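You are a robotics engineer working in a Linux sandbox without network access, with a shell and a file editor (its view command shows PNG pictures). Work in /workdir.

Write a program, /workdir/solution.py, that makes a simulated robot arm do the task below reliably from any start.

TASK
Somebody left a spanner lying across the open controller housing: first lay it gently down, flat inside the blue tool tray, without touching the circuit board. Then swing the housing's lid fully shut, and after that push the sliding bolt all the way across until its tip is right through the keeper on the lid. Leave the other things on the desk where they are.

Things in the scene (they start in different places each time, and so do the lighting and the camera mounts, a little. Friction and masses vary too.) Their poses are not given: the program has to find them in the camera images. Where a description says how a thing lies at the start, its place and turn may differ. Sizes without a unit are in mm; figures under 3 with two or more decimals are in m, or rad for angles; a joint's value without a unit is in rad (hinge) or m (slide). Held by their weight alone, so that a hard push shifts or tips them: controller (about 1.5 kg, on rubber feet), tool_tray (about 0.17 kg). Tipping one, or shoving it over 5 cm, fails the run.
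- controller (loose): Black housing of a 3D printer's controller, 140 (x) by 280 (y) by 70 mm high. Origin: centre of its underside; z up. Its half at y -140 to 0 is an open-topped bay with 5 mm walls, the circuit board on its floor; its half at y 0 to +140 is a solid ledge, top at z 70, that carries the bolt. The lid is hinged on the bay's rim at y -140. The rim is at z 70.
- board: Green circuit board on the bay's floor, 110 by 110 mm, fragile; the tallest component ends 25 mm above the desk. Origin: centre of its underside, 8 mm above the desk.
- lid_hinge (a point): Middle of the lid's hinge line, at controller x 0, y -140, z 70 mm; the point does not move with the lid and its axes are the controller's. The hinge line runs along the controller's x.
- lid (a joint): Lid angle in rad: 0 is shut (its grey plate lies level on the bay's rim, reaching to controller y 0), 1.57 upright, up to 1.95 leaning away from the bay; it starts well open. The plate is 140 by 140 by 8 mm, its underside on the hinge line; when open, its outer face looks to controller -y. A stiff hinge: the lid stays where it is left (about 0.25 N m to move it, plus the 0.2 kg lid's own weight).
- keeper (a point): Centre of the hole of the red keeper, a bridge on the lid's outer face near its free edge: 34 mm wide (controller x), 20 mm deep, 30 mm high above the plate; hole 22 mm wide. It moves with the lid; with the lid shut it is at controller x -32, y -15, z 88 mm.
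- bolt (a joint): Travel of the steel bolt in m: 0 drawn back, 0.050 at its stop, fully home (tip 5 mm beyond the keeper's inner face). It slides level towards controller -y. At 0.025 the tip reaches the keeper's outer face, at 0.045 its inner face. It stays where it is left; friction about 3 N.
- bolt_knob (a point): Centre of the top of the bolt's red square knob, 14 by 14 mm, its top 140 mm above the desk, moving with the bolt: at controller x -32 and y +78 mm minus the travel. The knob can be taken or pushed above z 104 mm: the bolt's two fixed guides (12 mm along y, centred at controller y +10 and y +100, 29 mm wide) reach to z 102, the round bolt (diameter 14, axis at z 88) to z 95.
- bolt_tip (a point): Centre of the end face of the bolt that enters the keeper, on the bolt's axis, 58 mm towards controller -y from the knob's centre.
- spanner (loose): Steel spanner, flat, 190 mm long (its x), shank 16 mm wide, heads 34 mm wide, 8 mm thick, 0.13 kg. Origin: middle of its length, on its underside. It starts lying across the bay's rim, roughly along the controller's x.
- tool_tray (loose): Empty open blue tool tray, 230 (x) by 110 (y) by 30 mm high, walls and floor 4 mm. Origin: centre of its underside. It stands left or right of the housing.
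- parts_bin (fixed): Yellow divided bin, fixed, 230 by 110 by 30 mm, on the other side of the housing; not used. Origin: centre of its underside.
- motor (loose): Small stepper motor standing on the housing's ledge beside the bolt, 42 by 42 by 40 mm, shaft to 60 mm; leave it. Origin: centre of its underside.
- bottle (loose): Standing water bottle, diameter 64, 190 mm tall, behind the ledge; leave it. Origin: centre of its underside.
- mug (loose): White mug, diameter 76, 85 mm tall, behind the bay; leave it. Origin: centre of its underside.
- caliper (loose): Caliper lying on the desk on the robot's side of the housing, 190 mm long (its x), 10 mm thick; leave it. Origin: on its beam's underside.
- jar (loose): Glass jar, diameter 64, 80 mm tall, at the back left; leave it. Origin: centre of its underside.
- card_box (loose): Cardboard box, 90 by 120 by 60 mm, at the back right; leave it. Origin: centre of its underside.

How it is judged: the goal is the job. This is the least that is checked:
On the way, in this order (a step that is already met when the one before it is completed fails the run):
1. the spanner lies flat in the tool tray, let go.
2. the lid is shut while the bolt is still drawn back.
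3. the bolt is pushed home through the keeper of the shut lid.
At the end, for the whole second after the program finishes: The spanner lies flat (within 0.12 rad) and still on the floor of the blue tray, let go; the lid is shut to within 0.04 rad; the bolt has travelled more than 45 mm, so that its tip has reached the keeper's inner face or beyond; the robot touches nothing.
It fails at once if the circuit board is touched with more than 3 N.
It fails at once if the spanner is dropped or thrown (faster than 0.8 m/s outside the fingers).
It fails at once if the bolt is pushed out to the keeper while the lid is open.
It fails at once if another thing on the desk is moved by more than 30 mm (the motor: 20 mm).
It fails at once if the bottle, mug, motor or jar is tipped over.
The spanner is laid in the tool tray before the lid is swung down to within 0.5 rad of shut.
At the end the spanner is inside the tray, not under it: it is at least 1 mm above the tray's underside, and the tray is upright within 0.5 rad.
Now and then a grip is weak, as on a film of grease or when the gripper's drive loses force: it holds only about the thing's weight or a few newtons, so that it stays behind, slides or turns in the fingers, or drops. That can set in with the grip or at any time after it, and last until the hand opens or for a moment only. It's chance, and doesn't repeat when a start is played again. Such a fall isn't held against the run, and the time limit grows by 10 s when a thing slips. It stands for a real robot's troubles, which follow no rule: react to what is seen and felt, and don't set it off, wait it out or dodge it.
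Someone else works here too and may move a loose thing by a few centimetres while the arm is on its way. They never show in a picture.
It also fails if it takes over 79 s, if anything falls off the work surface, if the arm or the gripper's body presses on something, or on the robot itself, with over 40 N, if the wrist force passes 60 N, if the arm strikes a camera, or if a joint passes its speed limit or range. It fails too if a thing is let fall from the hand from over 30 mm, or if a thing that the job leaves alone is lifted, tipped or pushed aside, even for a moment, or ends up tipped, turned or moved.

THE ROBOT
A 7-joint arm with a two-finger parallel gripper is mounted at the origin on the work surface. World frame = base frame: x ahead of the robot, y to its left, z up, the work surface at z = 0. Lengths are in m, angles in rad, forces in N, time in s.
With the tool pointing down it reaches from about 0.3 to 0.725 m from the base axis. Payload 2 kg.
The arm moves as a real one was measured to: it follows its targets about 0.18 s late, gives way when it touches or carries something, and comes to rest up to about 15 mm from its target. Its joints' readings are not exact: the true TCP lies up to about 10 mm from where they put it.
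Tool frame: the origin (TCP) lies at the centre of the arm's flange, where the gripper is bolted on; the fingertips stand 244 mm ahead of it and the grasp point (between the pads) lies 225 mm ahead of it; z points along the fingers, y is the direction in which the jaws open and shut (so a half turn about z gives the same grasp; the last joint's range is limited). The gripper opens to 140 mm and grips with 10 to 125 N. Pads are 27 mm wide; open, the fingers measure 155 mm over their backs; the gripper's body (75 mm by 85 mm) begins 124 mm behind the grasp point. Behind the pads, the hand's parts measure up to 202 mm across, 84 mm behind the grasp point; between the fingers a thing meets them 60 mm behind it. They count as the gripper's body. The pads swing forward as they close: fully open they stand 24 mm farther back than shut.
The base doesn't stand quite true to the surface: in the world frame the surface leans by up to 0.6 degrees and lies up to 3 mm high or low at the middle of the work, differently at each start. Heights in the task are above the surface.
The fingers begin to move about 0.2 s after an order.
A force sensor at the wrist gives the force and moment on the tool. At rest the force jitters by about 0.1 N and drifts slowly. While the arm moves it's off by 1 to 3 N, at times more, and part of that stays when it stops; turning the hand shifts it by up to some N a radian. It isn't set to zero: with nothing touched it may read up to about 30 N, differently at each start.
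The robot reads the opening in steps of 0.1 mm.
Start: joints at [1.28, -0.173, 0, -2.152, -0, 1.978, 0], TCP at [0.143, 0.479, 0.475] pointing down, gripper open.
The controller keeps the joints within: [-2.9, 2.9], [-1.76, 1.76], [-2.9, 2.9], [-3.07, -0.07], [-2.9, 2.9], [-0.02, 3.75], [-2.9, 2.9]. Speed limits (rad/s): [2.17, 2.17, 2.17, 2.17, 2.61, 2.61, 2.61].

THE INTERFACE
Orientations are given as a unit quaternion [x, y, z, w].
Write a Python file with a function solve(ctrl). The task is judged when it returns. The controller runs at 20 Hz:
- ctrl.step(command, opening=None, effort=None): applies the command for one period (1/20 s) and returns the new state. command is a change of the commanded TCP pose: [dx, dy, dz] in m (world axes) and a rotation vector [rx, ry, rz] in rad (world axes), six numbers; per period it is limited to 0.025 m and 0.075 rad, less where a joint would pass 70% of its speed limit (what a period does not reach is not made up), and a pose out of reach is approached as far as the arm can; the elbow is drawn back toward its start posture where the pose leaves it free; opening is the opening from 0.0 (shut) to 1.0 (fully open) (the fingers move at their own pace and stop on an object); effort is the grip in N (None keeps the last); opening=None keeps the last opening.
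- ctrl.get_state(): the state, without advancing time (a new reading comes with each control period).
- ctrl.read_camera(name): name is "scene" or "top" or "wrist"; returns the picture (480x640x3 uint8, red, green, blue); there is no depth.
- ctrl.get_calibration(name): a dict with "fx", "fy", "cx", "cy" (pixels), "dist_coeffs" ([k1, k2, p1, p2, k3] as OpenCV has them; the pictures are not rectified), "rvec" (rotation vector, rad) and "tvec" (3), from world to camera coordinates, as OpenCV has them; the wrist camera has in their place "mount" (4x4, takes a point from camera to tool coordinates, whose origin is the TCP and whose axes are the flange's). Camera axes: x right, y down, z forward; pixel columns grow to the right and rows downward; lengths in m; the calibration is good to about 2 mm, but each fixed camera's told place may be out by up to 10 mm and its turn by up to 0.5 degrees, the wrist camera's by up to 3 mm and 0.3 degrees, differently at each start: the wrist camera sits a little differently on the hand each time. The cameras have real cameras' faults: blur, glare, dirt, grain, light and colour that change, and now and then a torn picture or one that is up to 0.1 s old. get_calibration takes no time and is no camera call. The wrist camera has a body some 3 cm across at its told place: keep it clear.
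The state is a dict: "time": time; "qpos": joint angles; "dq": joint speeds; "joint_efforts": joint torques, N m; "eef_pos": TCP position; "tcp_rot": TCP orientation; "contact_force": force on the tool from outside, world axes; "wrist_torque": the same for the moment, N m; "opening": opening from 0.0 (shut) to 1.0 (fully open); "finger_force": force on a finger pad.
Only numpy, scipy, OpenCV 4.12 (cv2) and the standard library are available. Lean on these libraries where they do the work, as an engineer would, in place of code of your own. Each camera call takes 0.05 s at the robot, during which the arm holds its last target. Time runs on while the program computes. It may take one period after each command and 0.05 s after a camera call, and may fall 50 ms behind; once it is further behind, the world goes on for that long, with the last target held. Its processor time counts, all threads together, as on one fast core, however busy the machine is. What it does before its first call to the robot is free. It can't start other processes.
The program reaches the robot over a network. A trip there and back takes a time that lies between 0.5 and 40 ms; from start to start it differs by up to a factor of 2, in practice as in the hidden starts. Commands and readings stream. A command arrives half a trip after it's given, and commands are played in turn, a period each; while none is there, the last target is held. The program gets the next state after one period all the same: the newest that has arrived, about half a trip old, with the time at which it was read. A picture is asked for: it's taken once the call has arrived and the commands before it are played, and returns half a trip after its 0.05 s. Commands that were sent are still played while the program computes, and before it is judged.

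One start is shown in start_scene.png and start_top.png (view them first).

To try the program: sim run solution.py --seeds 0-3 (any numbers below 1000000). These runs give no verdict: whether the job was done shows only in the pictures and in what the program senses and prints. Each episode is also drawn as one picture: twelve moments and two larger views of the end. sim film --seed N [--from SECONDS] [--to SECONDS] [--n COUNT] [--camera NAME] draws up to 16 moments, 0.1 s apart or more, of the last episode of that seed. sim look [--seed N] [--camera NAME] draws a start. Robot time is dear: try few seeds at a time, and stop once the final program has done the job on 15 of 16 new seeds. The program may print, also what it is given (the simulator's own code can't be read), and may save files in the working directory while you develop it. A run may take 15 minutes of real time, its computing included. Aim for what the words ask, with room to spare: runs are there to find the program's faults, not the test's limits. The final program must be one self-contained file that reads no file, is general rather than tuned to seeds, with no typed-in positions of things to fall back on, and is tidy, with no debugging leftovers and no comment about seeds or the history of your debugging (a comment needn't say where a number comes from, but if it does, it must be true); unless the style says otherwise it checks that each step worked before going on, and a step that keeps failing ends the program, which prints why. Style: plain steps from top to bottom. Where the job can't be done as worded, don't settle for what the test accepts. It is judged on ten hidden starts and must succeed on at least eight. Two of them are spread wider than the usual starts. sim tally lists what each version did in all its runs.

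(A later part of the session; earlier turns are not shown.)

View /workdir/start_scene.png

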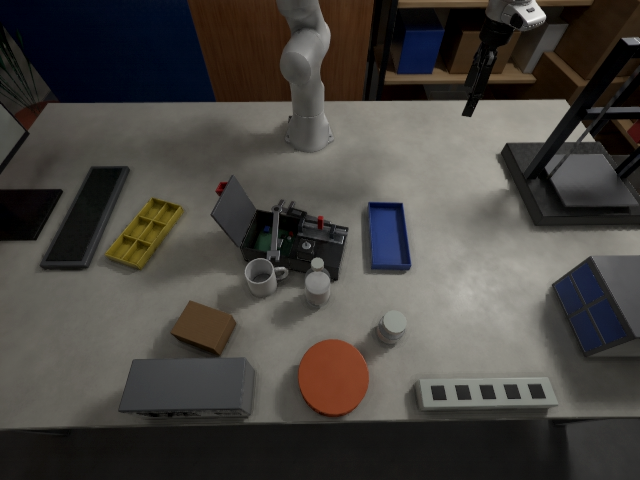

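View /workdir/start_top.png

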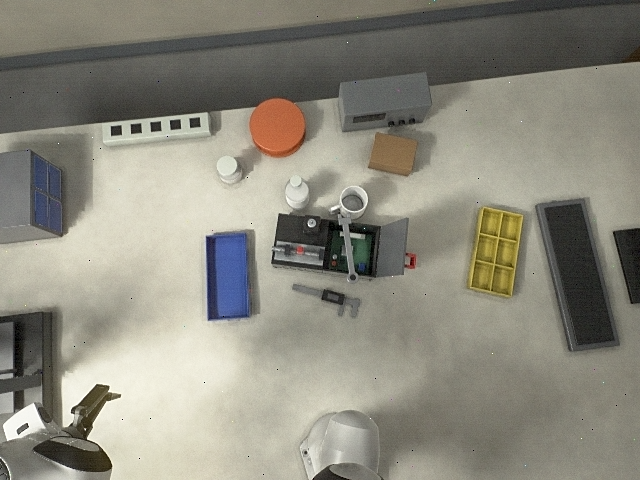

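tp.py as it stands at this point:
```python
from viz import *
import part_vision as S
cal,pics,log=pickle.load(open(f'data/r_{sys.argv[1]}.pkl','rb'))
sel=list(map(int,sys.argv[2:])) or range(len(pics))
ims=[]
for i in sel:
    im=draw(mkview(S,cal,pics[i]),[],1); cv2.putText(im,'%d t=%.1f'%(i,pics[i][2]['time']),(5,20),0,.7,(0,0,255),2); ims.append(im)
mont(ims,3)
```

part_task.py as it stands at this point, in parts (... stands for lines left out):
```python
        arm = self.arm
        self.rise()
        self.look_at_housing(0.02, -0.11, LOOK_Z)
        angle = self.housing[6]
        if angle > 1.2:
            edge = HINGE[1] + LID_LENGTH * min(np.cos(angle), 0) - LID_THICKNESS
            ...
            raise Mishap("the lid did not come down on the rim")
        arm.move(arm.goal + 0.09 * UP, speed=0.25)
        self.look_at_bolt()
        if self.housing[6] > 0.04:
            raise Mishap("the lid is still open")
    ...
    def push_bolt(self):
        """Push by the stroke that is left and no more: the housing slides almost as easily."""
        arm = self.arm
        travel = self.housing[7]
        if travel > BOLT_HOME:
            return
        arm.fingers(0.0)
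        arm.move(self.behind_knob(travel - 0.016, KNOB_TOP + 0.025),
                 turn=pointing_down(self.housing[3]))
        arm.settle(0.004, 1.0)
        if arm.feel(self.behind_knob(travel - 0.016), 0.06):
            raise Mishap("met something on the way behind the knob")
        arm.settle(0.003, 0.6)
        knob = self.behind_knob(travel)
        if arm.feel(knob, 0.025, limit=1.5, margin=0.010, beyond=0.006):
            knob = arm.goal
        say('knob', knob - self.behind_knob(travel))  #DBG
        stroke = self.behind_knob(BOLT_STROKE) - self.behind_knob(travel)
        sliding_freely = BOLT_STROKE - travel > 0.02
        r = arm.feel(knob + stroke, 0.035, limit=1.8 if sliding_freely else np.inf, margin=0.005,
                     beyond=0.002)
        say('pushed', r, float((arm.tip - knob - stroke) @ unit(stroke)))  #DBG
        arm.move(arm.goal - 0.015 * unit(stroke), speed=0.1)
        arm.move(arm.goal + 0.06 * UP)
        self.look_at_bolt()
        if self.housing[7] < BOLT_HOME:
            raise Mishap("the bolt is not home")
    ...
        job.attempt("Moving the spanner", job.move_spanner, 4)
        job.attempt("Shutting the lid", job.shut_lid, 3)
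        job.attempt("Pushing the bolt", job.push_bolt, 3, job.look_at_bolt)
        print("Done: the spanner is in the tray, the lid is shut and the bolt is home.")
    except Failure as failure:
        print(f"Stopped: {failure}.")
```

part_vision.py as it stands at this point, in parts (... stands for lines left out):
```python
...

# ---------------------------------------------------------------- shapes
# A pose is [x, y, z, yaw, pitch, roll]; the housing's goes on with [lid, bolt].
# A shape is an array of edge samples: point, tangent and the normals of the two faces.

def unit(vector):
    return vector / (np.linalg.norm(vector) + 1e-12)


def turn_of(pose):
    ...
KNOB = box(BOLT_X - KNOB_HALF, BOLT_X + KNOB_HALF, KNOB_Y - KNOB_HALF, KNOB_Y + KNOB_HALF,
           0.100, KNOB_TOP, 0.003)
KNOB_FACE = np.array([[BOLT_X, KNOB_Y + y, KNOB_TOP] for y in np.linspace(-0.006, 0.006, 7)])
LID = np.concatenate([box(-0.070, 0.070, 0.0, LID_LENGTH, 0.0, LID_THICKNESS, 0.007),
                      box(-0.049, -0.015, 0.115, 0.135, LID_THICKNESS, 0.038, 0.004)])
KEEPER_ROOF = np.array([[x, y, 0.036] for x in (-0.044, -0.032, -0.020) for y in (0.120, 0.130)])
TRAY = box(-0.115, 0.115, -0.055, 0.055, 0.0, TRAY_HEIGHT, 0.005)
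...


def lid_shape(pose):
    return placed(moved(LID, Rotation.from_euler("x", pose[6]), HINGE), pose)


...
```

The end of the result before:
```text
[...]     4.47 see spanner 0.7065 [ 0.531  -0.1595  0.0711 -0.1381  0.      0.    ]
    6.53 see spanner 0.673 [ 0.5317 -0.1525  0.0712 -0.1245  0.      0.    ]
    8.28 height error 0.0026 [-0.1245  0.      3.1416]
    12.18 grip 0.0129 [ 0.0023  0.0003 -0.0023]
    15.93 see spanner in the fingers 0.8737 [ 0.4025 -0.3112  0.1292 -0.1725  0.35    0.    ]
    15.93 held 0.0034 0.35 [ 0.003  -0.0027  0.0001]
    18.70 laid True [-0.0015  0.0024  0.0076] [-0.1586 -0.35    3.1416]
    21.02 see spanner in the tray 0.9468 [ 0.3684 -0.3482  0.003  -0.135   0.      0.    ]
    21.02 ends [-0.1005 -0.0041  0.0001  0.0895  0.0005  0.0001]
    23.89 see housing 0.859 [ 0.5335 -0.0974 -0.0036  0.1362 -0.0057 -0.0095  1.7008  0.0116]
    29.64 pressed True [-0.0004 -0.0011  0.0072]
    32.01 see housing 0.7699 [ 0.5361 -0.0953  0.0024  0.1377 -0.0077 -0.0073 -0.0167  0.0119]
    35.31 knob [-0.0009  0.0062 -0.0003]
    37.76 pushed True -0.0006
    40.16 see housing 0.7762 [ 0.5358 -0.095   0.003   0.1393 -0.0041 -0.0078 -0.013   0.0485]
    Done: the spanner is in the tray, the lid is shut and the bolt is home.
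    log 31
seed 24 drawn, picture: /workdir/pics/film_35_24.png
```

```bash
cd /workdir; python3 - <<'E'
s=open('part_task.py').read()
s=s.replace("travel - 0.016","travel - 0.019").replace("limit=1.5, margin=0.010, beyond=0.006","limit=1.5, margin=0.015, beyond=0.006")
a=s.index('        sliding_freely ='); b=s.index("        arm.move(arm.goal - 0.015 * unit(stroke)")
s=s[:a]+'''        if BOLT_STROKE - travel > 0.02:  # long enough to tell the stop from the bolt's friction
            arm.feel(knob + stroke, 0.035, limit=1.8, margin=0.005, beyond=0.002)
        else:
            arm.feel(knob + stroke, 0.02)
'''+s[b:]
s=s.replace('''        print("Done: the spanner is in the tray, the lid is shut and the bolt is home.")
    except Failure as failure:
        print(f"Stopped: {failure}.")
''','''    except Failure as failure:
        print(f"Stopped: {failure}.")
        return
    print(f"Done: the spanner lies in the tray; the lid is seen at {job.housing[LID]:.3f} rad "
          f"and the bolt at {1000 * job.housing[BOLT]:.1f} mm.")
''')
s=s.replace("self.housing[6]","self.housing[LID]").replace("self.housing[7]","self.housing[BOLT]")
import re
s=re.sub(r"(housing|tray|spanner|before)\[3\]",r"\1[YAW]",s); s=re.sub(r"(spanner|before|pose)\[4\]",r"\1[PITCH]",s)
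open('part_task.py','w').write(s)
s=open('part_vision.py').read()
s=s.replace("LID = np.concatenate([box(-0.070, 0.070, 0.0, LID_LENGTH, 0.0, LID_THICKNESS, 0.007),\n                      box(","LID_AND_KEEPER = np.concatenate([box(-0.070, 0.070, 0.0, LID_LENGTH, 0.0, LID_THICKNESS, 0.007),\n                                 box(").replace("moved(LID, ","moved(LID_AND_KEEPER, ")
s=s.replace("pose[6]","pose[LID]").replace("pose[7]","pose[BOLT]")
s=s.replace('''# A shape is an array of edge samples: point, tangent and the normals of the two faces.
''','''# A shape is an array of edge samples: point, tangent and the normals of the two faces.

YAW, PITCH, LID, BOLT = 3, 4, 6, 7

''')
open('part_vision.py','w').write(s)
E
cat > fin.sh <<'E'
cat part_vision.py part_arm.py part_task.py | grep -v '#DBG' | python3 -c "
import sys,re
sys.stdout.write(re.sub(r'\n{4,}','\n\n\n',sys.stdin.read()))" > solution.py
E
sh fin.sh; awk 'length>100{print FILENAME": "FNR}' solution.py; cat solution.py | head -420; python3 tp.py 31 3 4 6
```

```bash
cd /workdir; tail -n +421 solution.py
```

View /workdir/m.png

```text
solution.py: 321
solution.py: 328
solution.py: 385
solution.py: 552
"""Lay the spanner in the blue tray, shut the housing's lid and push the bolt home.

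Things are found by fitting their known outlines to the edges in the pictures: roughly
in the top camera, then exactly in the wrist camera. Heights and end stops are felt
with the wrist force sensor. Lengths are in m, angles in rad, forces in N.
"""
import copy
from collections import deque

import cv2
import numpy as np
from numpy.lib.stride_tricks import sliding_window_view
from scipy.interpolate import make_interp_spline
from scipy.ndimage import uniform_filter1d
from scipy.spatial.transform import Rotation

cv2.setNumThreads(1)

UP = np.array([0.0, 0.0, 1.0])
RED, BLUE = 0, 2

# The things, in their own frames.
RIM_Z = 0.070
HINGE = np.array([0.0, -0.140, RIM_Z])
LID_LENGTH, LID_THICKNESS = 0.140, 0.008
BOLT_X, BOLT_STROKE = -0.032, 0.050
KNOB_Y, KNOB_HALF, KNOB_TOP = 0.078, 0.007, 0.140
SPANNER_THICKNESS, SHANK_WIDTH = 0.008, 0.016
TRAY_HEIGHT, TRAY_FLOOR = 0.030, 0.004

# The hand.
TIP = np.array([0.0, 0.0, 0.244])
FULL_OPENING, WIDE_GAP, NARROW_GAP = 0.140, 0.040, 0.031


class Failure(Exception):
    """A step keeps failing, so the job ends."""


class Mishap(Exception):
    """One try at a step went wrong; the step is tried again."""


# ---------------------------------------------------------------- shapes
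# A pose is [x, y, z, yaw, pitch, roll]; the housing's goes on with [lid, bolt].
# A shape is an array of edge samples: point, tangent and the normals of the two faces.

YAW, PITCH, LID, BOLT = 3, 4, 6, 7


def unit(vector):
    return vector / (np.linalg.norm(vector) + 1e-12)


def turn_of(pose):
    return Rotation.from_euler("ZYX", pose[3:6])


def to_world(pose, points):
    return turn_of(pose).apply(points) + pose[:3]


def to_local(pose, points):
    return turn_of(pose).inv().apply(points - pose[:3])


def moved(shape, turn, shift):
    out = shape @ turn.as_matrix().T
    out[:, 0] += shift
    return out


def placed(shape, pose):
    return moved(shape, turn_of(pose), pose[:3])


def prism(outline, bottom, top, spacing):
    """Edge samples of an upright prism whose outline runs anticlockwise."""
    corners = np.c_[outline, np.zeros(len(outline))]
    sides = np.roll(corners, -1, axis=0) - corners
    lengths = np.linalg.norm(sides, axis=1)
    tangents = sides / lengths[:, None]
    normals = np.cross(tangents, UP)
    samples = []
    for i, corner in enumerate(corners):
        count = max(1, round(lengths[i] / spacing))
        for share in (np.arange(count) + 0.5) / count:
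            point = corner + share * sides[i]
            samples.append([point + top * UP, tangents[i], normals[i], UP])
            samples.append([point + bottom * UP, tangents[i], normals[i], -UP])
        for z in np.arange(bottom + spacing, top - spacing / 2, spacing):
            samples.append([corner + z * UP, UP, normals[i], normals[i - 1]])
    return np.array(samples)


def box(x0, x1, y0, y1, z0, z1, spacing):
    return prism([(x0, y0), (x1, y0), (x1, y1), (x0, y1)], z0, z1, spacing)


def arc(x, radius, start, stop, count):
    angles = np.linspace(start, stop, count, endpoint=False)
    return np.c_[x + radius * np.cos(angles), radius * np.sin(angles)]


BODY = box(-0.070, 0.070, -0.140, 0.140, 0.0, RIM_Z, 0.007)
BOLT_MOUNT = np.concatenate([box(-0.057, -0.007, 0.004, 0.136, 0.073, 0.073, 0.007),
                             box(-0.0465, -0.0175, 0.004, 0.016, 0.074, 0.102, 0.007),
                             box(-0.0465, -0.0175, 0.094, 0.106, 0.074, 0.102, 0.007)])
KNOB = box(BOLT_X - KNOB_HALF, BOLT_X + KNOB_HALF, KNOB_Y - KNOB_HALF, KNOB_Y + KNOB_HALF,
           0.100, KNOB_TOP, 0.003)
KNOB_FACE = np.array([[BOLT_X, KNOB_Y + y, KNOB_TOP] for y in np.linspace(-0.006, 0.006, 7)])
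LID_AND_KEEPER = np.concatenate([box(-0.070, 0.070, 0.0, LID_LENGTH, 0.0, LID_THICKNESS, 0.007),
                                 box(-0.049, -0.015, 0.115, 0.135, LID_THICKNESS, 0.038, 0.004)])
KEEPER_ROOF = np.array([[x, y, 0.036] for x in (-0.044, -0.032, -0.020) for y in (0.120, 0.130)])
TRAY = box(-0.115, 0.115, -0.055, 0.055, 0.0, TRAY_HEIGHT, 0.005)
JAW_SIDE = np.array([(0.065, -0.008), (0.065, -0.017), (0.095, -0.017), (0.095, -0.007),
                     (0.083, -0.007)])
SPANNER = prism(np.r_[arc(-0.079, 0.016, np.pi / 6, 11 * np.pi / 6, 20), [(-0.065, -0.008)],
                      JAW_SIDE, JAW_SIDE[::-1] * (1, -1)], 0.0, SPANNER_THICKNESS, 0.005)
# 0 and 1: the shank's sides, 2: the ring, 3: the jaw.
SPANNER_PART = np.select([SPANNER[:, 0, 0] < -0.064, SPANNER[:, 0, 0] > 0.064], [2, 3],
                         SPANNER[:, 0, 1] > 0)
SPANNER_SPINE = np.array([[x, 0, SPANNER_THICKNESS] for x in np.linspace(-0.06, 0.075, 20)])
# The ring has a dark centre, on its upper side only.
MARKED_SPANNER = np.concatenate([SPANNER, prism(arc(-0.079, 0.008, 0.0, 2 * np.pi, 16),
                                                SPANNER_THICKNESS, SPANNER_THICKNESS, 0.005)])


def lid_shape(pose):
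    return placed(moved(LID_AND_KEEPER, Rotation.from_euler("x", pose[LID]), HINGE), pose)


def knob_shape(pose):
    return placed(moved(KNOB, Rotation.identity(), (0.0, -pose[BOLT], 0.0)), pose)


def housing_shape(pose):
    body = placed(BODY, pose)
    if pose[LID] < 0.3:  # the lid hides the bay's rim
        body[(BODY[:, 0, 1] < 0) & (BODY[:, 0, 2] >= RIM_Z), 2:] = 0
    return np.concatenate([body, placed(BOLT_MOUNT, pose), lid_shape(pose), knob_shape(pose)])


def tray_shape(pose):
    return placed(TRAY, pose)


def spanner_shape(pose):
    return placed(MARKED_SPANNER, pose)


# ---------------------------------------------------------------- pictures

def sample(image, pixels):
    """Interpolate an image at an array of (column, row) pairs."""
    if not len(pixels):
        return np.zeros(pixels.shape[:-1] + image.shape[2:])
    grid = pixels.astype(np.float32).reshape(len(pixels), -1, 2)
    values = cv2.remap(image, grid, None, cv2.INTER_LINEAR)
    return values.reshape(pixels.shape[:-1] + image.shape[2:])


def gradient(image):
    """Relative contrast per pixel, from the colour channel that changes most."""
    image = cv2.GaussianBlur(image, (0, 0), 0.8)
    level = 8 * (cv2.blur(image, (7, 7)) + 12)
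    gx, gy = (np.atleast_3d(cv2.Sobel(image, cv2.CV_32F, *order) / level)
              for order in ((1, 0), (0, 1)))
    best = (gx * gx + gy * gy).argmax(axis=2)[..., None]
    return np.dstack([np.take_along_axis(g, best, axis=2) for g in (gx, gy)])


def edge_strength(grad, normals):
    """From 0 to 1: how clearly the gradients show an edge with these normals."""
    size = np.hypot(grad[..., 0], grad[..., 1]) + 1e-6
    cosine = (grad[..., 0] * normals[..., 0] + grad[..., 1] * normals[..., 1]) / size
    return size ** 2 / (size ** 2 + 0.02 ** 2) * (cosine ** 2) ** 4


class View:
    """An undistorted picture, its camera's pose, and which of its pixels show the desk."""

    def __init__(self, image, matrix, world_to_camera, clear):
        self.image = image.astype(np.float32)
        self.projection = matrix @ world_to_camera[:3]
        self.eye = np.linalg.inv(world_to_camera)[:3, 3]
        self.clear = clear.astype(np.float32)
        self.grad = self.colours = None

    def balanced(self):
        """The picture, smoothed and with the light's colour taken out: the desk is grey."""
        if self.colours is None:
            desk = np.median(self.image[:250:8, ::8].reshape(-1, 3), axis=0) + 10
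            self.colours = (cv2.blur(self.image, (3, 3)) + 10) * (desk.mean() / desk)
        return self.colours

    def tint(self, channel):
        """From 0 to 1: how far one colour channel stands out above the others."""
        planes = list(cv2.split(self.balanced()))
        own = planes.pop(channel)
        return np.clip(1 - np.maximum(*planes) / own, 0, 1)

    def only(self, channel):
        """The same view, showing nothing but how much each pixel has of one colour."""
        view = copy.copy(self)
        view.image, view.grad = 100 + 300 * np.clip(self.tint(channel), 0.04, 0.3), None
        return view

    def cover(self, shape):
        """Ignore the part of the picture that a shape hides."""
        hull = cv2.convexHull(np.int32(self.project(shape[:, 0])))
        cv2.fillConvexPoly(self.clear, hull, 0)

    def project(self, points):
        p = points @ self.projection[:, :3].T + self.projection[:, 3]
        return p[..., :2] / p[..., 2:]

    def plane(self, z):
        """Homography from world (x, y) at height z to pixels."""
        return np.c_[self.projection[:, :2], self.projection[:, 2:] @ (z, 1.0)]

    def on_outline(self, shape):
        """Which samples lie between a face turned to the camera and one turned away."""
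        facing = np.einsum("nkj,nj->nk", shape[:, 2:], self.eye - shape[:, 0]) > 0
        return facing[:, 0] != facing[:, 1]

    def outline(self, shape):
        """Indices, pixels and picture normals of the samples on the shape's visible outline."""
        pixels = self.project(shape[:, 0])
        index = np.flatnonzero(self.on_outline(shape) & (sample(self.clear, pixels) > 0.9))
        return index, pixels[index], self.normals(shape[index])

    def normals(self, shape):
        along = self.project(shape[:, 0] + 0.001 * shape[:, 1]) - self.project(shape[:, 0])
        return along[:, ::-1] * (1, -1) / np.linalg.norm(along, axis=1, keepdims=True)

    def gradient_at(self, pixels):
        if self.grad is None:
            self.grad = gradient(self.image)
        return sample(self.grad, pixels)

    def support(self, shape):
        """From 0 to 1: how much of the shape's outline the picture confirms."""
        index, pixels, normals = self.outline(shape)
        if len(index) < len(shape) / 10:
            return 0.0
        return float(edge_strength(self.gradient_at(pixels), normals).mean())

    def nearest_edges(self, shape, reach):
        """For each outline sample, the best edge within `reach` pixels along its normal."""
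        index, pixels, normals = self.outline(shape)
        if not len(index):
            return index, pixels, normals, np.zeros(0)
        offsets = np.arange(-reach - 0.25, reach + 0.3, 0.25)
        grad = self.gradient_at(pixels[:, None] + offsets[:, None] * normals[:, None])
        across = cv2.GaussianBlur(np.abs((grad * normals[:, None]).sum(axis=2)), (7, 1), 1.5)
        peak = (across[:, 1:-1] > across[:, :-2]) & (across[:, 1:-1] >= across[:, 2:])
        strength = edge_strength(grad, normals[:, None])[:, 1:-1] * peak
        offsets = offsets[1:-1]
        best = (strength * across[:, 1:-1] ** 0.25 * np.exp(-(offsets / reach) ** 2)).argmax(axis=1)
        return (index, pixels + offsets[best, None] * normals, normals,
                strength[np.arange(len(index)), best])


# ---------------------------------------------------------------- fitting

def search(view, shape, origin, radius, yaws, count):
    """The best level poses of a shape within `radius` of `origin`, by trying them all."""
    cell, bins = max(0.002, radius / 100), 12
    height = np.median(shape[shape[:, 3, 2] > 0.5, 0, 2])
    margin = int(np.linalg.norm(shape[:, 0, :2], axis=1).max() / cell) + 12
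    span = int(radius / cell)
    half = span + margin
    grid = np.array([[cell, 0, origin[0] - half * cell], [0, cell, origin[1] - half * cell],
                     [0, 0, 1]])
    to_pixels = view.plane(origin[2] + height) @ grid
    flat, clear = (cv2.warpPerspective(image, to_pixels, (2 * half + 1,) * 2,
                                       flags=cv2.INTER_LINEAR | cv2.WARP_INVERSE_MAP)
                   for image in (cv2.GaussianBlur(view.image, (0, 0), 0.6), view.clear))
    grad = gradient(flat) / 2
    hidden = cv2.erode(clear, np.ones((5, 5))) < 0.9
    maps = []
    for angle in np.arange(bins) * np.pi / bins:
        strength = edge_strength(grad, np.float32([np.cos(angle), np.sin(angle)]))
        strength[hidden] = 0.2
        maps.append(cv2.GaussianBlur(strength, (0, 0), 0.7))
    windows = sliding_window_view(np.array(maps), (2 * span + 1,) * 2, axis=(1, 2))
    found = []
    for yaw in yaws:
        posed = placed(shape, np.r_[origin, yaw, 0, 0])
        posed = posed[view.on_outline(posed) & (np.abs(posed[:, 1, 2]) < 0.5)]
        cells = cv2.perspectiveTransform(view.project(posed[:, 0])[None],
                                         np.linalg.inv(to_pixels))[0]
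        columns, rows = np.clip(np.rint(cells).astype(int) - span, 0, 2 * margin).T
        directions = np.arctan2(posed[:, 1, 1], posed[:, 1, 0]) + np.pi / 2
        score = np.zeros(windows.shape[3:], np.float32)
        for at in zip(np.rint(directions / np.pi * bins).astype(int) % bins, rows, columns):
            score += windows[at]
        _, best, _, at = cv2.minMaxLoc(score / len(posed))
        found.append((best, np.r_[origin[:2] + (np.array(at) - span) * cell, origin[2], yaw, 0, 0]))
    poses = []
    for _, pose in sorted(found, key=lambda item: -item[0]):
        if len(poses) < count and all(np.linalg.norm((pose - other)[:4] * (1, 1, 1, 0.1)) > 0.012
                                      for other in poses):
            poses.append(pose)
    return poses


def refine(views, shape_at, guess, leeway, reaches=(4, 2.5, 1.5)):
    """Fit a pose to the edges. `leeway` is how far each number may be off; 0 holds it fixed."""
    steps = np.diag(leeway)[np.array(leeway) > 0]
    change = np.zeros(len(steps))
    for reach in reaches:
        pose = guess + change @ steps
        shape = shape_at(pose)
        nudged = np.array([shape_at(pose + 0.001 * step)[:, 0] for step in steps])
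        slopes, gaps, strengths = [], [], []
        for view in views:
            index, edges, normals, strength = view.nearest_edges(shape, reach)
            pixels = view.project(shape[index, 0])
            slopes.append(((view.project(nudged[:, index]) - pixels) * normals).sum(axis=2).T / 0.001)
            gaps.append(((edges - pixels) * normals).sum(axis=1))
            strengths.append(strength)
        slopes, gaps, strengths = map(np.concatenate, (slopes, gaps, strengths))
        delta = np.zeros(len(steps))
        for scale in (reach, reach / 2, reach / 4, reach / 4):
            weighted = slopes.T * strengths / (1 + ((gaps - slopes @ delta) / scale) ** 2)
            delta = np.linalg.solve(weighted @ slopes + np.eye(len(steps)), weighted @ gaps - change)
        change += delta
    pose = guess + change @ steps
    return np.mean([view.support(shape_at(pose)) for view in views]), pose


def best_fit(fits):
    return max(fits, key=lambda fit: fit[0], default=(0.0, None))


def fit_housing(view, origin, radius, yaws, shut=False):
    """Fit the housing, then its lid and bolt, then all of them together."""
    body = housing_shape(np.zeros(8))[:-len(KNOB)] if shut else np.concatenate([BODY, BOLT_MOUNT])
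    _, pose = best_fit(refine([view], lambda p: placed(body, p), guess,
                              [0.01, 0.01, 0.003, 0.05, 0, 0])
                       for guess in search(view, body, origin, radius, yaws, 3))
    redness, red_view = np.minimum(view.tint(RED) / 0.3, 1), view.only(RED)

    def lid_score(angle):
        roof = to_world(pose, Rotation.from_euler("x", angle).apply(KEEPER_ROOF) + HINGE)
        return (view.support(lid_shape(np.r_[pose, angle]))
                + sample(redness, view.project(roof)).mean())

    def bolt_score(travel):
        knob = knob_shape(np.r_[pose, 0, travel])
        top = to_world(pose, KNOB_FACE - (0, travel, 0))
        return (view.support(knob) + red_view.support(knob)
                + 2 * sample(redness, view.project(top)).mean())

    guess = np.r_[pose, max(np.arange(0, 2.0, 0.02), key=lid_score),
                  max(np.arange(-0.002, BOLT_STROKE + 0.005, 0.001), key=bolt_score)]
    return refine([view], housing_shape, guess,
                  [0.01, 0.01, 0.003, 0.05, 0.005, 0.005, 0.1, 0.005])


def fit_tray(view, origin, radius, yaws):
    view = view.only(BLUE)
    return best_fit(refine([view], tray_shape, guess, [0.01, 0.01, 0.002, 0.05, 0, 0])
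                    for guess in search(view, TRAY, origin, radius, yaws, 2))


def fit_spanner(view, origin, radius, yaws, pitch=0.0):
    """Fit the spanner where its height and tilt are known."""
    tilted = moved(MARKED_SPANNER, Rotation.from_euler("y", pitch), 0)
    poses = [refine([view], spanner_shape, guess + (0, 0, 0, 0, pitch, 0),
                    [0.01, 0.01, 0.001, 0.05, 0, 0])[1]
             for guess in search(view, tilted, origin, radius, yaws, 3)]
    return best_fit((max(view.support(placed(shape, pose)) for shape in (SPANNER, MARKED_SPANNER)),
                     pose) for pose in poses)


def spanner_likeness(views, pose):
    """From 0 to 1; high only if both sides, the ring and the jaw show, with grey between them."""
    shape = placed(SPANNER, pose)
    shown, counted, greys = np.full(4, 0.3), np.ones(4), []
    for view in views:
        index, pixels, normals = view.outline(shape)
        shown += np.bincount(SPANNER_PART[index], edge_strength(view.gradient_at(pixels), normals), 4)
        counted += np.bincount(SPANNER_PART[index], minlength=4)
        colours = sample(view.balanced(), view.project(to_world(pose, SPANNER_SPINE)))
        greys.append(np.mean(colours.min(axis=1) > 0.7 * colours.max(axis=1)))
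    return np.prod(shown / counted) ** 0.25 * max(greys)


def tilt_to_fit(views, guess):
    """Slide, raise and tilt a guess, keeping its line in the first view, to suit all views."""
    ray = unit(guess[:3] - views[0].eye)
    along = turn_of(guess).apply([1, 0, 0])
    pivot = unit(np.cross(ray, along))
    samples = SPANNER[SPANNER[:, 3, 2] > 0.5]
    slides, depths = (a.reshape(-1, 1, 1) for a in np.meshgrid(np.arange(-0.021, 0.022, 0.003),
                                                               np.arange(-0.03, 0.031, 0.006)))
    fits = []
    for tilt in np.arange(-0.4, 0.41, 0.08):
        axis = Rotation.from_rotvec(tilt * pivot).apply(along)
        pose = np.r_[guess[:3], np.arctan2(axis[1], axis[0]), -np.arcsin(axis[2]), 0]
        shape, shifts = placed(samples, pose), slides * axis + depths * ray
        score = sum(edge_strength(view.gradient_at(view.project(shape[:, 0] + shifts)),
                                  view.normals(shape)).mean(axis=1) for view in views)
        pose[:3] += shifts[score.argmax(), 0]
        fits.append((score.max(), pose))
    _, pose = refine(views, spanner_shape, best_fit(fits)[1], [0.01, 0.01, 0.01, 0.05, 0.1, 0.1])
    return spanner_likeness(views, pose), pose


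def fit_fallen_spanner(views, near):
    """Fit the spanner at any height, heading and tilt, from two views."""
    best = (0.0, None)
    for z, pitch in ((RIM_Z, 0), (0.003, 0), (0.03, 0), (0.05, 0.45), (0.05, -0.45), (0.11, 0)):
        tilted = moved(SPANNER, Rotation.from_euler("y", pitch), 0)
        guesses = search(views[0], tilted, np.r_[near[:2], z], 0.17, around(0, np.pi, 0.06), 4)
        best = best_fit([best] + [tilt_to_fit(views, guess + (0, 0, 0, 0, pitch, 0))
                                  for guess in guesses])
```

```text
        if best[0] > 0.8:
            break
    return best


def fit_held_spanner(view, grip, yaw):
    """Fit the spanner in the fingers, where it may have slid along or turned about the grip."""
    level = fit_spanner(view, grip, 0.02, around(yaw, 0.07))
    if level[0] > 0.88:
        return level
    turned = best_fit(fit_spanner(view, grip, 0.012, [yaw], pitch)
                      for pitch in np.arange(-1.05, 1.1, 0.14))
    return turned if turned[0] > level[0] + 0.1 else level


def around(yaw, spread, step=0.035):
    return yaw + np.arange(-spread, spread + step / 2, step)


class Camera:
    """One of the robot's cameras."""

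    def __init__(self, ctrl, name):
        self.ctrl, self.name = ctrl, name
        self.calibration = c = ctrl.get_calibration(name)
        self.matrix = np.array([[c["fx"], 0, c["cx"]], [0, c["fy"], c["cy"]], [0, 0, 1]])
        self.maps = cv2.initUndistortRectifyMap(self.matrix, np.array(c["dist_coeffs"]), None,
                                                self.matrix, (640, 480), cv2.CV_32FC1)
        self.inside = cv2.erode(cv2.remap(np.ones((480, 640), np.uint8), *self.maps,
                                          cv2.INTER_NEAREST), np.ones((7, 7)), borderValue=0) > 0

    def look(self):
        image = cv2.remap(self.ctrl.read_camera(self.name), *self.maps, cv2.INTER_LINEAR)
        pose, clear = np.eye(4), self.inside
        if self.name == "wrist":
            state = self.ctrl.get_state()
            pose[:3, :3] = Rotation.from_quat(state["tcp_rot"]).as_matrix()
            pose[:3, 3] = state["eef_pos"]
            pose = np.linalg.inv(pose @ self.calibration["mount"])
            clear = clear & ~self.hand_mask(state["opening"])
        else:
            pose[:3, :3] = Rotation.from_rotvec(self.calibration["rvec"]).as_matrix()
            pose[:3, 3] = self.calibration["tvec"]
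        return View(image, self.matrix, pose, clear)

    @staticmethod
    def hand_mask(opening):
        """The part of the wrist picture that the fingers cover."""
        row, column = np.ogrid[:480, :640]
        side, gap = np.abs(column - 320), 120 * opening
        fingers = (side > gap - 16) & (row > 250 + 0.6 * np.maximum(side - gap - 40, 0))
        return fingers | (row > 390)


# ---------------------------------------------------------------- the arm

LONGEST_STRETCH = 0.675


def pointing_down(yaw, pitch=0.0, lean=0.0):
    return Rotation.from_euler("ZYX", [yaw, pitch, np.pi + lean])


def stretch(tip, turn):
    """Distance from the shoulder to the wrist's centre."""
    joint = tip - turn.apply(TIP + 0.107 * UP)
    return np.hypot(np.hypot(*joint[:2]) - 0.088, joint[2] - 0.333)


def within_reach(tip, turn):
    """The turn, tipped outward as far as it takes to keep the elbow bent."""
    excess = max(stretch(tip, turn) - LONGEST_STRETCH, 0)
    return Rotation.from_rotvec(unit(np.cross(tip, UP)) * excess / 0.36) * turn


def elbow_angle(tip, turn):
    upper, fore, span = 0.327, 0.393, min(stretch(tip, turn), LONGEST_STRETCH)
    return np.arccos((span ** 2 - upper ** 2 - fore ** 2) / (2 * upper * fore))


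class Arm:
    """Leads the fingertips along a goal, trimming away the arm's sag and joint friction."""

    PERIOD = 0.05
    LAG_STEPS = 4
    CREEP_SPEED = 0.018
    FRICTION_BAND = np.array([0.018] * 3 + [0.04] * 3)

    def __init__(self, ctrl):
        self.ctrl = ctrl
        self.state = ctrl.get_state()
        self.goal, self.goal_turn = self.tip, self.turn
        self.sent, self.sent_turn = np.array(self.state["eef_pos"]), self.turn
        self.past = deque([(self.goal, self.goal_turn)] * 8, 8)
        self.forces = deque([self.force], 5)
        self.trim = np.zeros(6)
        self.opening, self.effort = None, None
        self.tare = self.force
        self.holding, self.slack_steps = False, 0
        self.last_held = None  # where the fingers last had the spanner

    @property
    def turn(self):
        return Rotation.from_quat(self.state["tcp_rot"])

    @property
    def tip(self):
        return self.state["eef_pos"] + self.turn.apply(TIP)

    @property
    def force(self):
        return np.array(self.state["contact_force"])

    @property
    def gap(self):
        return self.state["opening"] * FULL_OPENING

    def fingers(self, gap, effort=None):
        self.opening, self.effort = gap / FULL_OPENING, effort

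    def step(self, goal=None, turn=None, yielding=np.zeros(3)):
        """One period. Along the direction `yielding`, errors are left uncorrected."""
        due, due_turn = self.past[-self.LAG_STEPS]
        self.goal = self.goal if goal is None else goal
        self.goal_turn = self.goal_turn if turn is None else turn
        turn = within_reach(self.goal, self.goal_turn)
        self.past.append((self.goal, turn))
        error = np.r_[due - self.tip, (due_turn * self.turn.inv()).as_rotvec()]
        error[:3] -= yielding * (error[:3] @ yielding)

        # In a fast move the error is mostly lag, and against a load it is give: neither is trimmed.
        speed = np.linalg.norm(np.diff([p for p, _ in self.past], axis=0), axis=1).max() / self.PERIOD
        calm = 1 / (1 + (speed / 0.11) ** 4)
        if np.linalg.norm(self.force - self.tare) < 12:
            self.trim = self.trim * (0.9 + 0.1 * calm) + 0.14 * calm * error
        # Trim beyond what friction explains stands for commands that the controller cut short.
        lost = self.trim - np.clip(self.trim, -self.FRICTION_BAND, self.FRICTION_BAND)
        self.trim -= lost
        self.sent -= lost[:3]
        self.sent_turn = Rotation.from_rotvec(-lost[3:]) * self.sent_turn

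        offset = self.trim + 0.7 * calm * error
        turn = Rotation.from_rotvec(offset[3:]) * turn
        shift = self.goal + offset[:3] - turn.apply(TIP) - self.sent
        twist = (turn * self.sent_turn.inv()).as_rotvec()
        shift /= max(1, np.linalg.norm(shift) / 0.024)
        twist /= max(1, np.linalg.norm(twist) / 0.07)
        self.state = self.ctrl.step(np.r_[shift, twist], self.opening, self.effort)
        self.sent, self.sent_turn = self.sent + shift, Rotation.from_rotvec(twist) * self.sent_turn
        self.forces.append(self.force)
        if self.holding:
            self.watch_grip()

    def watch_grip(self):
        """The spanner is gone if the fingers have met, or have pressed on nothing for a while."""
        pressing = self.state["finger_force"] > 0
        self.slack_steps = 0 if pressing else self.slack_steps + 1
        if self.gap < 0.002 or self.slack_steps > 8:
            self.holding, self.slack_steps = False, 0
            self.fingers(WIDE_GAP)
            self.wait(0.35)
            raise Mishap("the spanner slipped out of the fingers")
        if pressing:
            self.last_held = self.tip

    def wait(self, seconds):
        for _ in range(round(seconds / self.PERIOD)):
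            self.step()

    def halt(self, direction):
        """Stop where the fingertips are, dropping the lead that the goal has on them."""
        self.goal = self.goal + direction * ((self.tip - self.goal) @ direction)
        self.past.extend([(self.goal, self.past[-1][1])] * self.past.maxlen)

    def move(self, *points, turn=None, speed=0.42):
        """Move smoothly through the points, rounding the corners a little."""
        path = np.array([self.goal, *points])
        marks = np.r_[0, np.cumsum(np.linalg.norm(np.diff(path, axis=0), axis=1) + 1e-9)]
        start_turn = self.goal_turn
        twist = np.zeros(3) if turn is None else (turn * start_turn.inv()).as_rotvec()
        duration = max(np.pi / 2 * marks[-1] / speed, 2.4 * np.sqrt(marks[-1]),
                       1.4 * np.linalg.norm(twist))
        shares = (1 - np.cos(np.linspace(0, np.pi, int(duration / self.PERIOD) + 3)[1:])) / 2
        line = make_interp_spline(marks / marks[-1], path, k=1)

        # Slow down where the elbow would have to unfold too fast.
        elbow = [elbow_angle(goal, start_turn) for goal in line(shares)]
        ticks = np.r_[0, np.cumsum(np.maximum(np.abs(np.diff(elbow)) / (1.1 * self.PERIOD), 1))]
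        shares = np.interp(np.linspace(0, ticks[-1], round(ticks[-1]) + 1), ticks, shares)

        goals = line(shares)
        goals[2:-2] = uniform_filter1d(goals, 5, axis=0)[2:-2]
        unloaded = self.force
        for share, goal in zip(shares, goals):
            self.step(goal, Rotation.from_rotvec(share * twist) * start_turn)
            direction = unit(self.goal - self.tip)
            if min((unloaded - self.force) @ direction, (self.tare - self.force) @ direction) > 12:
                self.halt(direction)
                raise Mishap("the hand bumped into something")

    def travel(self, point, turn, height, speed=0.42):
        """Go up to `height`, across, and down to the point."""
        height = max(height, point[2])
        self.move(np.r_[self.goal[:2], max(height, self.goal[2])], np.r_[point[:2], height], point,
                  turn=turn, speed=speed)

    def settle(self, tolerance=np.inf, timeout=1.5):
        """Wait until the fingertips are at rest, horizontally within `tolerance` of the goal."""
        for count in range(round(timeout / self.PERIOD)):
            before = self.tip
            self.step()
            if (count >= self.LAG_STEPS and np.linalg.norm((self.tip - self.goal)[:2]) < tolerance
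                    and np.linalg.norm(self.tip - before) < 0.0006):
                return

    def feel(self, point, speed, limit=np.inf, margin=0.0, beyond=0.0, bump=8.0):
        """Go straight to the point, and up to `beyond` past it, until something resists.

        From `margin` before the point the hand creeps, and a rise of `limit` in the force
        stops it; a rise of `bump` stops it anywhere. Returns whether a force stopped it.
        """
        direction = unit(point - self.goal)
        unloaded, near_force = np.mean(self.forces, axis=0), None
        while True:
            left, lead = (point - self.tip) @ direction, (self.goal - self.tip) @ direction
            if near_force is None and left < margin:
                near_force = np.mean(self.forces, axis=0)
            resisted = (unloaded - self.force) @ direction > bump or (
                near_force is not None and (near_force - self.force) @ direction > limit)
            if resisted or left + beyond < 0.001 or lead > 0.045:
                self.halt(direction)
                return resisted
            pace = speed if left - lead > margin - 0.003 else self.CREEP_SPEED
            self.step(self.goal + direction * pace * self.PERIOD, yielding=direction)


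# ---------------------------------------------------------------- the job

TRAVEL_Z = 0.250      # fingertips above the upright lid and the bottle
LOOK_Z = 0.275
GRIP_FORCE = 50.0
HAND_PROFILE = ([0.055, 0.085, 0.160], [0.030, 0.055, 0.068])  # height above the tips, half width
FINGER_HALF = 0.0075  # half the thickness of the shut fingers
LID_PUSH_X, LID_PUSH_RADIUS = 0.022, 0.108  # beside the keeper
KNOB_PUSH_Z = 0.122
BOLT_HOME = BOLT_STROKE - 0.003
GOOD_FIT = 0.5


def wrapped(angle, period):
    return (angle + period / 2) % period - period / 2


class Job:
    """The robot, and what it knows of the things."""

    def __init__(self, ctrl):
        self.arm = Arm(ctrl)
        self.top, self.wrist = Camera(ctrl, "top"), Camera(ctrl, "wrist")
        self.housing = self.tray = self.spanner = None

    # ---- looking

    def see(self, what, fit, camera=None):
        """Fit a thing in a fresh picture, taking another if the fit is poor."""
        for _ in range(3):
            support, pose = fit((camera or self.wrist).look())
            if support > GOOD_FIT:
                return pose
            self.arm.wait(0.1)
        raise Mishap(f"cannot see the {what}")

    def survey(self):
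        """Rough places of the housing and the tray, from the top camera."""
        self.housing = self.see("housing", lambda view: fit_housing(
            view, np.array([0.52, 0.0, 0.0]), 0.33, around(0, 2.0, 0.05)), self.top)
        self.tray = self.see("tray", lambda view: best_fit(
            fit_tray(view, np.array([0.5, y, 0.0]), 0.3, around(0, np.pi / 2, 0.06))
            for y in (-0.33, 0.33)), self.top)

    def on_housing(self, x, y, z):
        return to_world(self.housing, np.array([x, y, z]))

    def look_at_housing(self, x, y, z, shut=False):
        """Hold the open hand over a point of the housing and measure housing, lid and bolt."""
        self.arm.fingers(FULL_OPENING)
        self.arm.travel(self.on_housing(x, y, z), pointing_down(self.housing[YAW]), z)
        self.arm.settle()
        self.housing = self.see("housing", lambda view: fit_housing(
            view, np.r_[self.housing[:2], 0], 0.09, around(self.housing[YAW], 0.35), shut))

    def look_at_bolt(self):
        self.look_at_housing(-0.01, 0.03, 0.215, shut=True)

    def look_at_tray(self):
        """Measure the tray; returns how far it is from where it was thought to be."""
        before = self.tray
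        self.tray = self.see("tray", lambda view: fit_tray(
            view, np.r_[before[:2], 0], 0.09, around(before[YAW], 0.4)))
        return np.linalg.norm(self.tray[:2] - before[:2])

    # ---- the spanner

    def find_spanner_on_rim(self):
        self.look_at_housing(0.01, -0.05, LOOK_Z)
        yaws = np.r_[around(self.housing[YAW], 0.8), around(self.housing[YAW] + np.pi, 0.8)]
        bay = self.on_housing(0, -0.07, RIM_Z)
        self.spanner = self.see("spanner", lambda view: fit_spanner(view, bay, 0.07, yaws))

    def find_fallen_spanner(self):
        """Look, from two sides, where the spanner was last held; failing that, around the bay."""
        self.arm.fingers(FULL_OPENING)
        for place in (self.arm.last_held, self.on_housing(0, -0.04, 0), self.tray):
            views = []
            outward = np.sign(to_local(self.housing, place[:3])[1] - HINGE[1])
            for side in (0.01, 0.10):
                offset = turn_of(self.housing).apply([0.03, outward * side, 0])
                self.arm.travel(np.r_[(place[:3] + offset)[:2], LOOK_Z],
                                pointing_down(self.housing[YAW]), LOOK_Z)
                self.arm.settle()
                views.append(self.wrist.look())
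                views[-1].cover(lid_shape(self.housing))
            likeness, pose = fit_fallen_spanner(views, place)
            if likeness > 0.6:
                self.spanner = np.r_[pose[:5], 0]
                return
        raise Failure("the spanner fell and cannot be found")

    def spanner_ends(self, frame):
        return to_local(frame, to_world(self.spanner, np.array([[-0.095, 0, 0], [0.095, 0, 0]])))

    def spanner_is_in_tray(self):
        ends = self.spanner_ends(self.tray) - TRAY_FLOOR * UP
        return (np.abs(ends) < (0.115, 0.050, 0.013)).all() and abs(self.spanner[PITCH]) < 0.08

    def spanner_dips_into_bay(self):
        ends = self.spanner_ends(self.housing) - (0, -0.07, 0)
        return (np.abs(ends) < (0.07, 0.07, RIM_Z - 0.015)).all(axis=1).any()

    def clear_of_lid(self, point, yaw, pitch):
        """The hand's turn for working at a point, leaning away from the open lid if it must."""
        lid = pointing_down(yaw, pitch).inv().apply(lid_shape(self.housing)[:, 0] - point)
        _, side, height = (lid[(np.abs(lid[:, 0]) < 0.04) & (lid[:, 2] < -0.05)] * (1, 1, -1)).T
        leans = np.clip((np.interp(height, *HAND_PROFILE) + 0.008 - np.abs(side)) / height, 0, 0.3)
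        return pointing_down(yaw, pitch, max(-np.sign(side) * leans, key=abs, default=0.0))

    def grasp(self, height):
        """Fingertips `height` above the spanner's underside, the camera on the robot's side."""
        yaw = wrapped(self.spanner[YAW], np.pi)
        turn = self.clear_of_lid(self.spanner[:3], yaw,
                                 self.spanner[PITCH] * np.cos(yaw - self.spanner[YAW]))
        return self.spanner[:3] - height * turn.apply(UP), turn

    def hover_over_spanner(self):
        """Line up just above the middle of the spanner, following it if it was moved."""
        arm = self.arm
        arm.travel(*self.grasp(0.11), TRAVEL_Z)
        for _ in range(3):
            point, turn = self.grasp(0.05)
            arm.move(point, turn=turn, speed=0.12)
            arm.settle()
            before = self.spanner
            self.spanner = self.see("spanner", lambda view: fit_spanner(
                view, before[:3], 0.06, around(before[YAW], 0.35), before[PITCH]))
            if np.linalg.norm(self.spanner[:3] - before[:3]) < 0.012:
                point, turn = self.grasp(0.033)
                arm.move(point, turn=turn, speed=0.08)
                arm.settle(0.002, 0.8)
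                return
        raise Mishap("the spanner does not stay put")

    def feel_spanner_height(self):
        """Touch the spanner's top with the shut fingers, and correct its height by that."""
        top, turn = self.grasp(SPANNER_THICKNESS)
        if not self.arm.feel(top, 0.04, limit=2.0, margin=0.012, beyond=0.015, bump=4.0):
            raise Mishap("did not feel the spanner")
        axis = turn.apply(UP)
        self.spanner[:3] += axis * ((self.arm.tip - top) @ axis)
        self.arm.move(self.grasp(0.018)[0])

    def pick_up_spanner(self, gap):
        """Take the shank with the fingertips just past its underside, so it can be set down."""
        arm = self.arm
        arm.fingers(0.0, GRIP_FORCE)
        self.hover_over_spanner()
        if self.spanner_dips_into_bay():  # a touch would load the circuit board
            depth = 0.007
        else:
            self.feel_spanner_height()
            depth = 0.003
        arm.fingers(gap)
        arm.wait(0.2)
        arm.settle(0.002, 0.8)
        if arm.feel(self.grasp(-depth)[0], 0.03, limit=2.5, margin=0.015, bump=3.0):
            if to_local(self.spanner, arm.tip)[2] > 0.005:
                raise Mishap("the fingers met something beside the spanner")
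        arm.fingers(0.0)
        arm.wait(0.55)
        arm.last_held = arm.tip
        if not 0.004 < arm.gap < SHANK_WIDTH + 0.006:
            arm.fingers(gap)
            arm.wait(0.45)
            raise Mishap("the fingers did not close on the shank")
        arm.holding = True
        arm.move(self.grasp(0.015)[0], speed=0.06)

    def look_at_held_spanner(self):
        """How far the spanner has slid along the fingers, and how far it has turned in them."""
        yaw = self.arm.turn.as_euler("ZYX")[0]
        sign = np.sign(np.cos(self.spanner[YAW]))
        pose = self.see("spanner in the fingers", lambda view: fit_held_spanner(
            view, self.arm.tip, yaw + (np.pi if sign < 0 else 0)))
        slide = (pose[:2] - self.arm.tip[:2]) @ (np.cos(yaw), np.sin(yaw))
        return slide, sign * pose[PITCH]

    def over_tray(self, height, slide=0.0, tilt=0.0):
        """Fingertips that hold the spanner level, `height` above the middle of the tray's floor."""
        yaw = wrapped(self.tray[YAW], np.pi)
        floor = self.tray[:3] + (-slide * np.cos(yaw), -slide * np.sin(yaw), TRAY_FLOOR)
        return (floor - height * self.clear_of_lid(floor, yaw, 0).apply(UP),
                self.clear_of_lid(floor, yaw, np.clip(-tilt, -0.7, 0.7)))

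    def lay_down_spanner(self):
        arm = self.arm
        arm.travel(*self.over_tray(0.125), TRAVEL_Z, speed=0.3)
        arm.settle()
        self.look_at_tray()
        held = self.look_at_held_spanner()
        for _ in range(3):
            point, turn = self.over_tray(0.05, *held)
            arm.move(point, turn=turn, speed=0.2)
            arm.settle(0.005, 1.0)
            if self.look_at_tray() < 0.008:
                break
        else:
            raise Mishap("the tray does not stay put")
        point, turn = self.over_tray(0.04, *held)
        arm.move(point, turn=turn)
        floor, _ = self.over_tray(0.0, *held)
        touched = arm.feel(floor, 0.05, limit=2.5, margin=0.012, beyond=0.015, bump=4.0)
        if not touched or arm.tip[2] > floor[2] + 0.018:
            raise Mishap("the spanner did not come down on the tray's floor")
        arm.holding = False
        arm.fingers(NARROW_GAP)
        arm.wait(0.45)
        arm.move(point, speed=0.12)

    def check_spanner(self):
        self.arm.move(self.over_tray(0.14)[0])
        self.arm.settle()
        self.look_at_tray()
        yaws = np.r_[around(self.tray[YAW], 0.25), around(self.tray[YAW] + np.pi, 0.25)]
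        self.spanner = self.see("spanner in the tray", lambda view: fit_spanner(
            view, self.tray[:3] + TRAY_FLOOR * UP, 0.04, yaws))
        if not self.spanner_is_in_tray():
            raise Mishap("the spanner is not inside the tray")

    def move_spanner(self):
        if self.arm.last_held is None:
            self.find_spanner_on_rim()
            self.pick_up_spanner(WIDE_GAP)
        elif not self.arm.holding:
            self.find_fallen_spanner()
            if np.linalg.norm(self.spanner[:2] - self.tray[:2]) < 0.1:
                self.look_at_tray()
                if self.spanner_is_in_tray():
                    return
            self.pick_up_spanner(NARROW_GAP)
        self.lay_down_spanner()
        self.check_spanner()

    # ---- the lid

    def on_lid(self, angle):
        """Where the shut fingertips are when they touch the lid's outer face."""
        spot = Rotation.from_euler("x", angle).apply([LID_PUSH_X, LID_PUSH_RADIUS, LID_THICKNESS])
        return self.on_housing(*(HINGE + spot - (0, FINGER_HALF, 0)))

    def shut_lid(self):
        arm = self.arm
        self.rise()
        self.look_at_housing(0.02, -0.11, LOOK_Z)
        angle = self.housing[LID]
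        if angle > 1.2:
            edge = HINGE[1] + LID_LENGTH * min(np.cos(angle), 0) - LID_THICKNESS
            start = self.on_housing(LID_PUSH_X, edge - 0.028, RIM_Z + LID_PUSH_RADIUS)
            angle = np.pi / 2
        else:
            angle = max(angle, 0) + 0.3
            start = self.on_lid(angle)
        arm.fingers(0.0)
        arm.travel(np.r_[start[:2], TRAVEL_Z - 0.01], pointing_down(self.housing[YAW]), TRAVEL_Z)
        arm.settle()
        if arm.feel(start, 0.09):
            raise Mishap("met something on the way behind the lid")
        arm.move(*[self.on_lid(a) for a in np.linspace(angle, 0.2, 12)], speed=0.12)
        shut = self.on_lid(0)
        pressed = arm.feel(shut, 0.03, limit=4.5, margin=0.012, beyond=0.02)
        if not pressed or arm.tip[2] > shut[2] + 0.018:
            raise Mishap("the lid did not come down on the rim")
        arm.move(arm.goal + 0.09 * UP, speed=0.25)
        self.look_at_bolt()
        if self.housing[LID] > 0.04:
            raise Mishap("the lid is still open")

    # ---- the bolt

    def behind_knob(self, travel, z=KNOB_PUSH_Z):
        """Where the shut fingertips are when they touch the knob."""
        return self.on_housing(BOLT_X, KNOB_Y + KNOB_HALF + FINGER_HALF - travel, z)

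    def push_bolt(self):
        """Push by the stroke that is left and no more: the housing slides almost as easily."""
        arm = self.arm
        travel = self.housing[BOLT]
        if travel > BOLT_HOME:
            return
        arm.fingers(0.0)
        arm.move(self.behind_knob(travel - 0.019, KNOB_TOP + 0.025),
                 turn=pointing_down(self.housing[YAW]))
        arm.settle(0.004, 1.0)
        if arm.feel(self.behind_knob(travel - 0.019), 0.06):
            raise Mishap("met something on the way behind the knob")
        arm.settle(0.003, 0.6)
        knob = self.behind_knob(travel)
        if arm.feel(knob, 0.025, limit=1.5, margin=0.015, beyond=0.006):
            knob = arm.goal
        stroke = self.behind_knob(BOLT_STROKE) - self.behind_knob(travel)
        if BOLT_STROKE - travel > 0.02:  # long enough to tell the stop from the bolt's friction
            arm.feel(knob + stroke, 0.035, limit=1.8, margin=0.005, beyond=0.002)
        else:
            arm.feel(knob + stroke, 0.02)
        arm.move(arm.goal - 0.015 * unit(stroke), speed=0.1)
        arm.move(arm.goal + 0.06 * UP)
        self.look_at_bolt()
        if self.housing[BOLT] < BOLT_HOME:
            raise Mishap("the bolt is not home")

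    # ---- trying again

    def rise(self):
        self.arm.move(np.r_[self.arm.goal[:2], max(self.arm.goal[2], TRAVEL_Z)], speed=0.3)

    def attempt(self, name, step, tries, look_again=lambda: None):
        """Do a step; after a mishap, draw the hand up and try afresh."""
        for count in range(tries):
            try:
                if count:
                    self.rise()
                    look_again()
                return step()
            except Mishap as mishap:
                print(f"{name}: {mishap}.")
                reason = mishap
        raise Failure(f"{name} failed {tries} times, last because {reason}")


def solve(ctrl):
    job = Job(ctrl)
    try:
        job.attempt("Finding the things", job.survey, 2)
        job.attempt("Moving the spanner", job.move_spanner, 4)
        job.attempt("Shutting the lid", job.shut_lid, 3)
        job.attempt("Pushing the bolt", job.push_bolt, 3, job.look_at_bolt)
    except Failure as failure:
        print(f"Stopped: {failure}.")
        return
    print(f"Done: the spanner lies in the tray; the lid is seen at {job.housing[LID]:.3f} rad "
          f"and the bolt at {1000 * job.housing[BOLT]:.1f} mm.")
```

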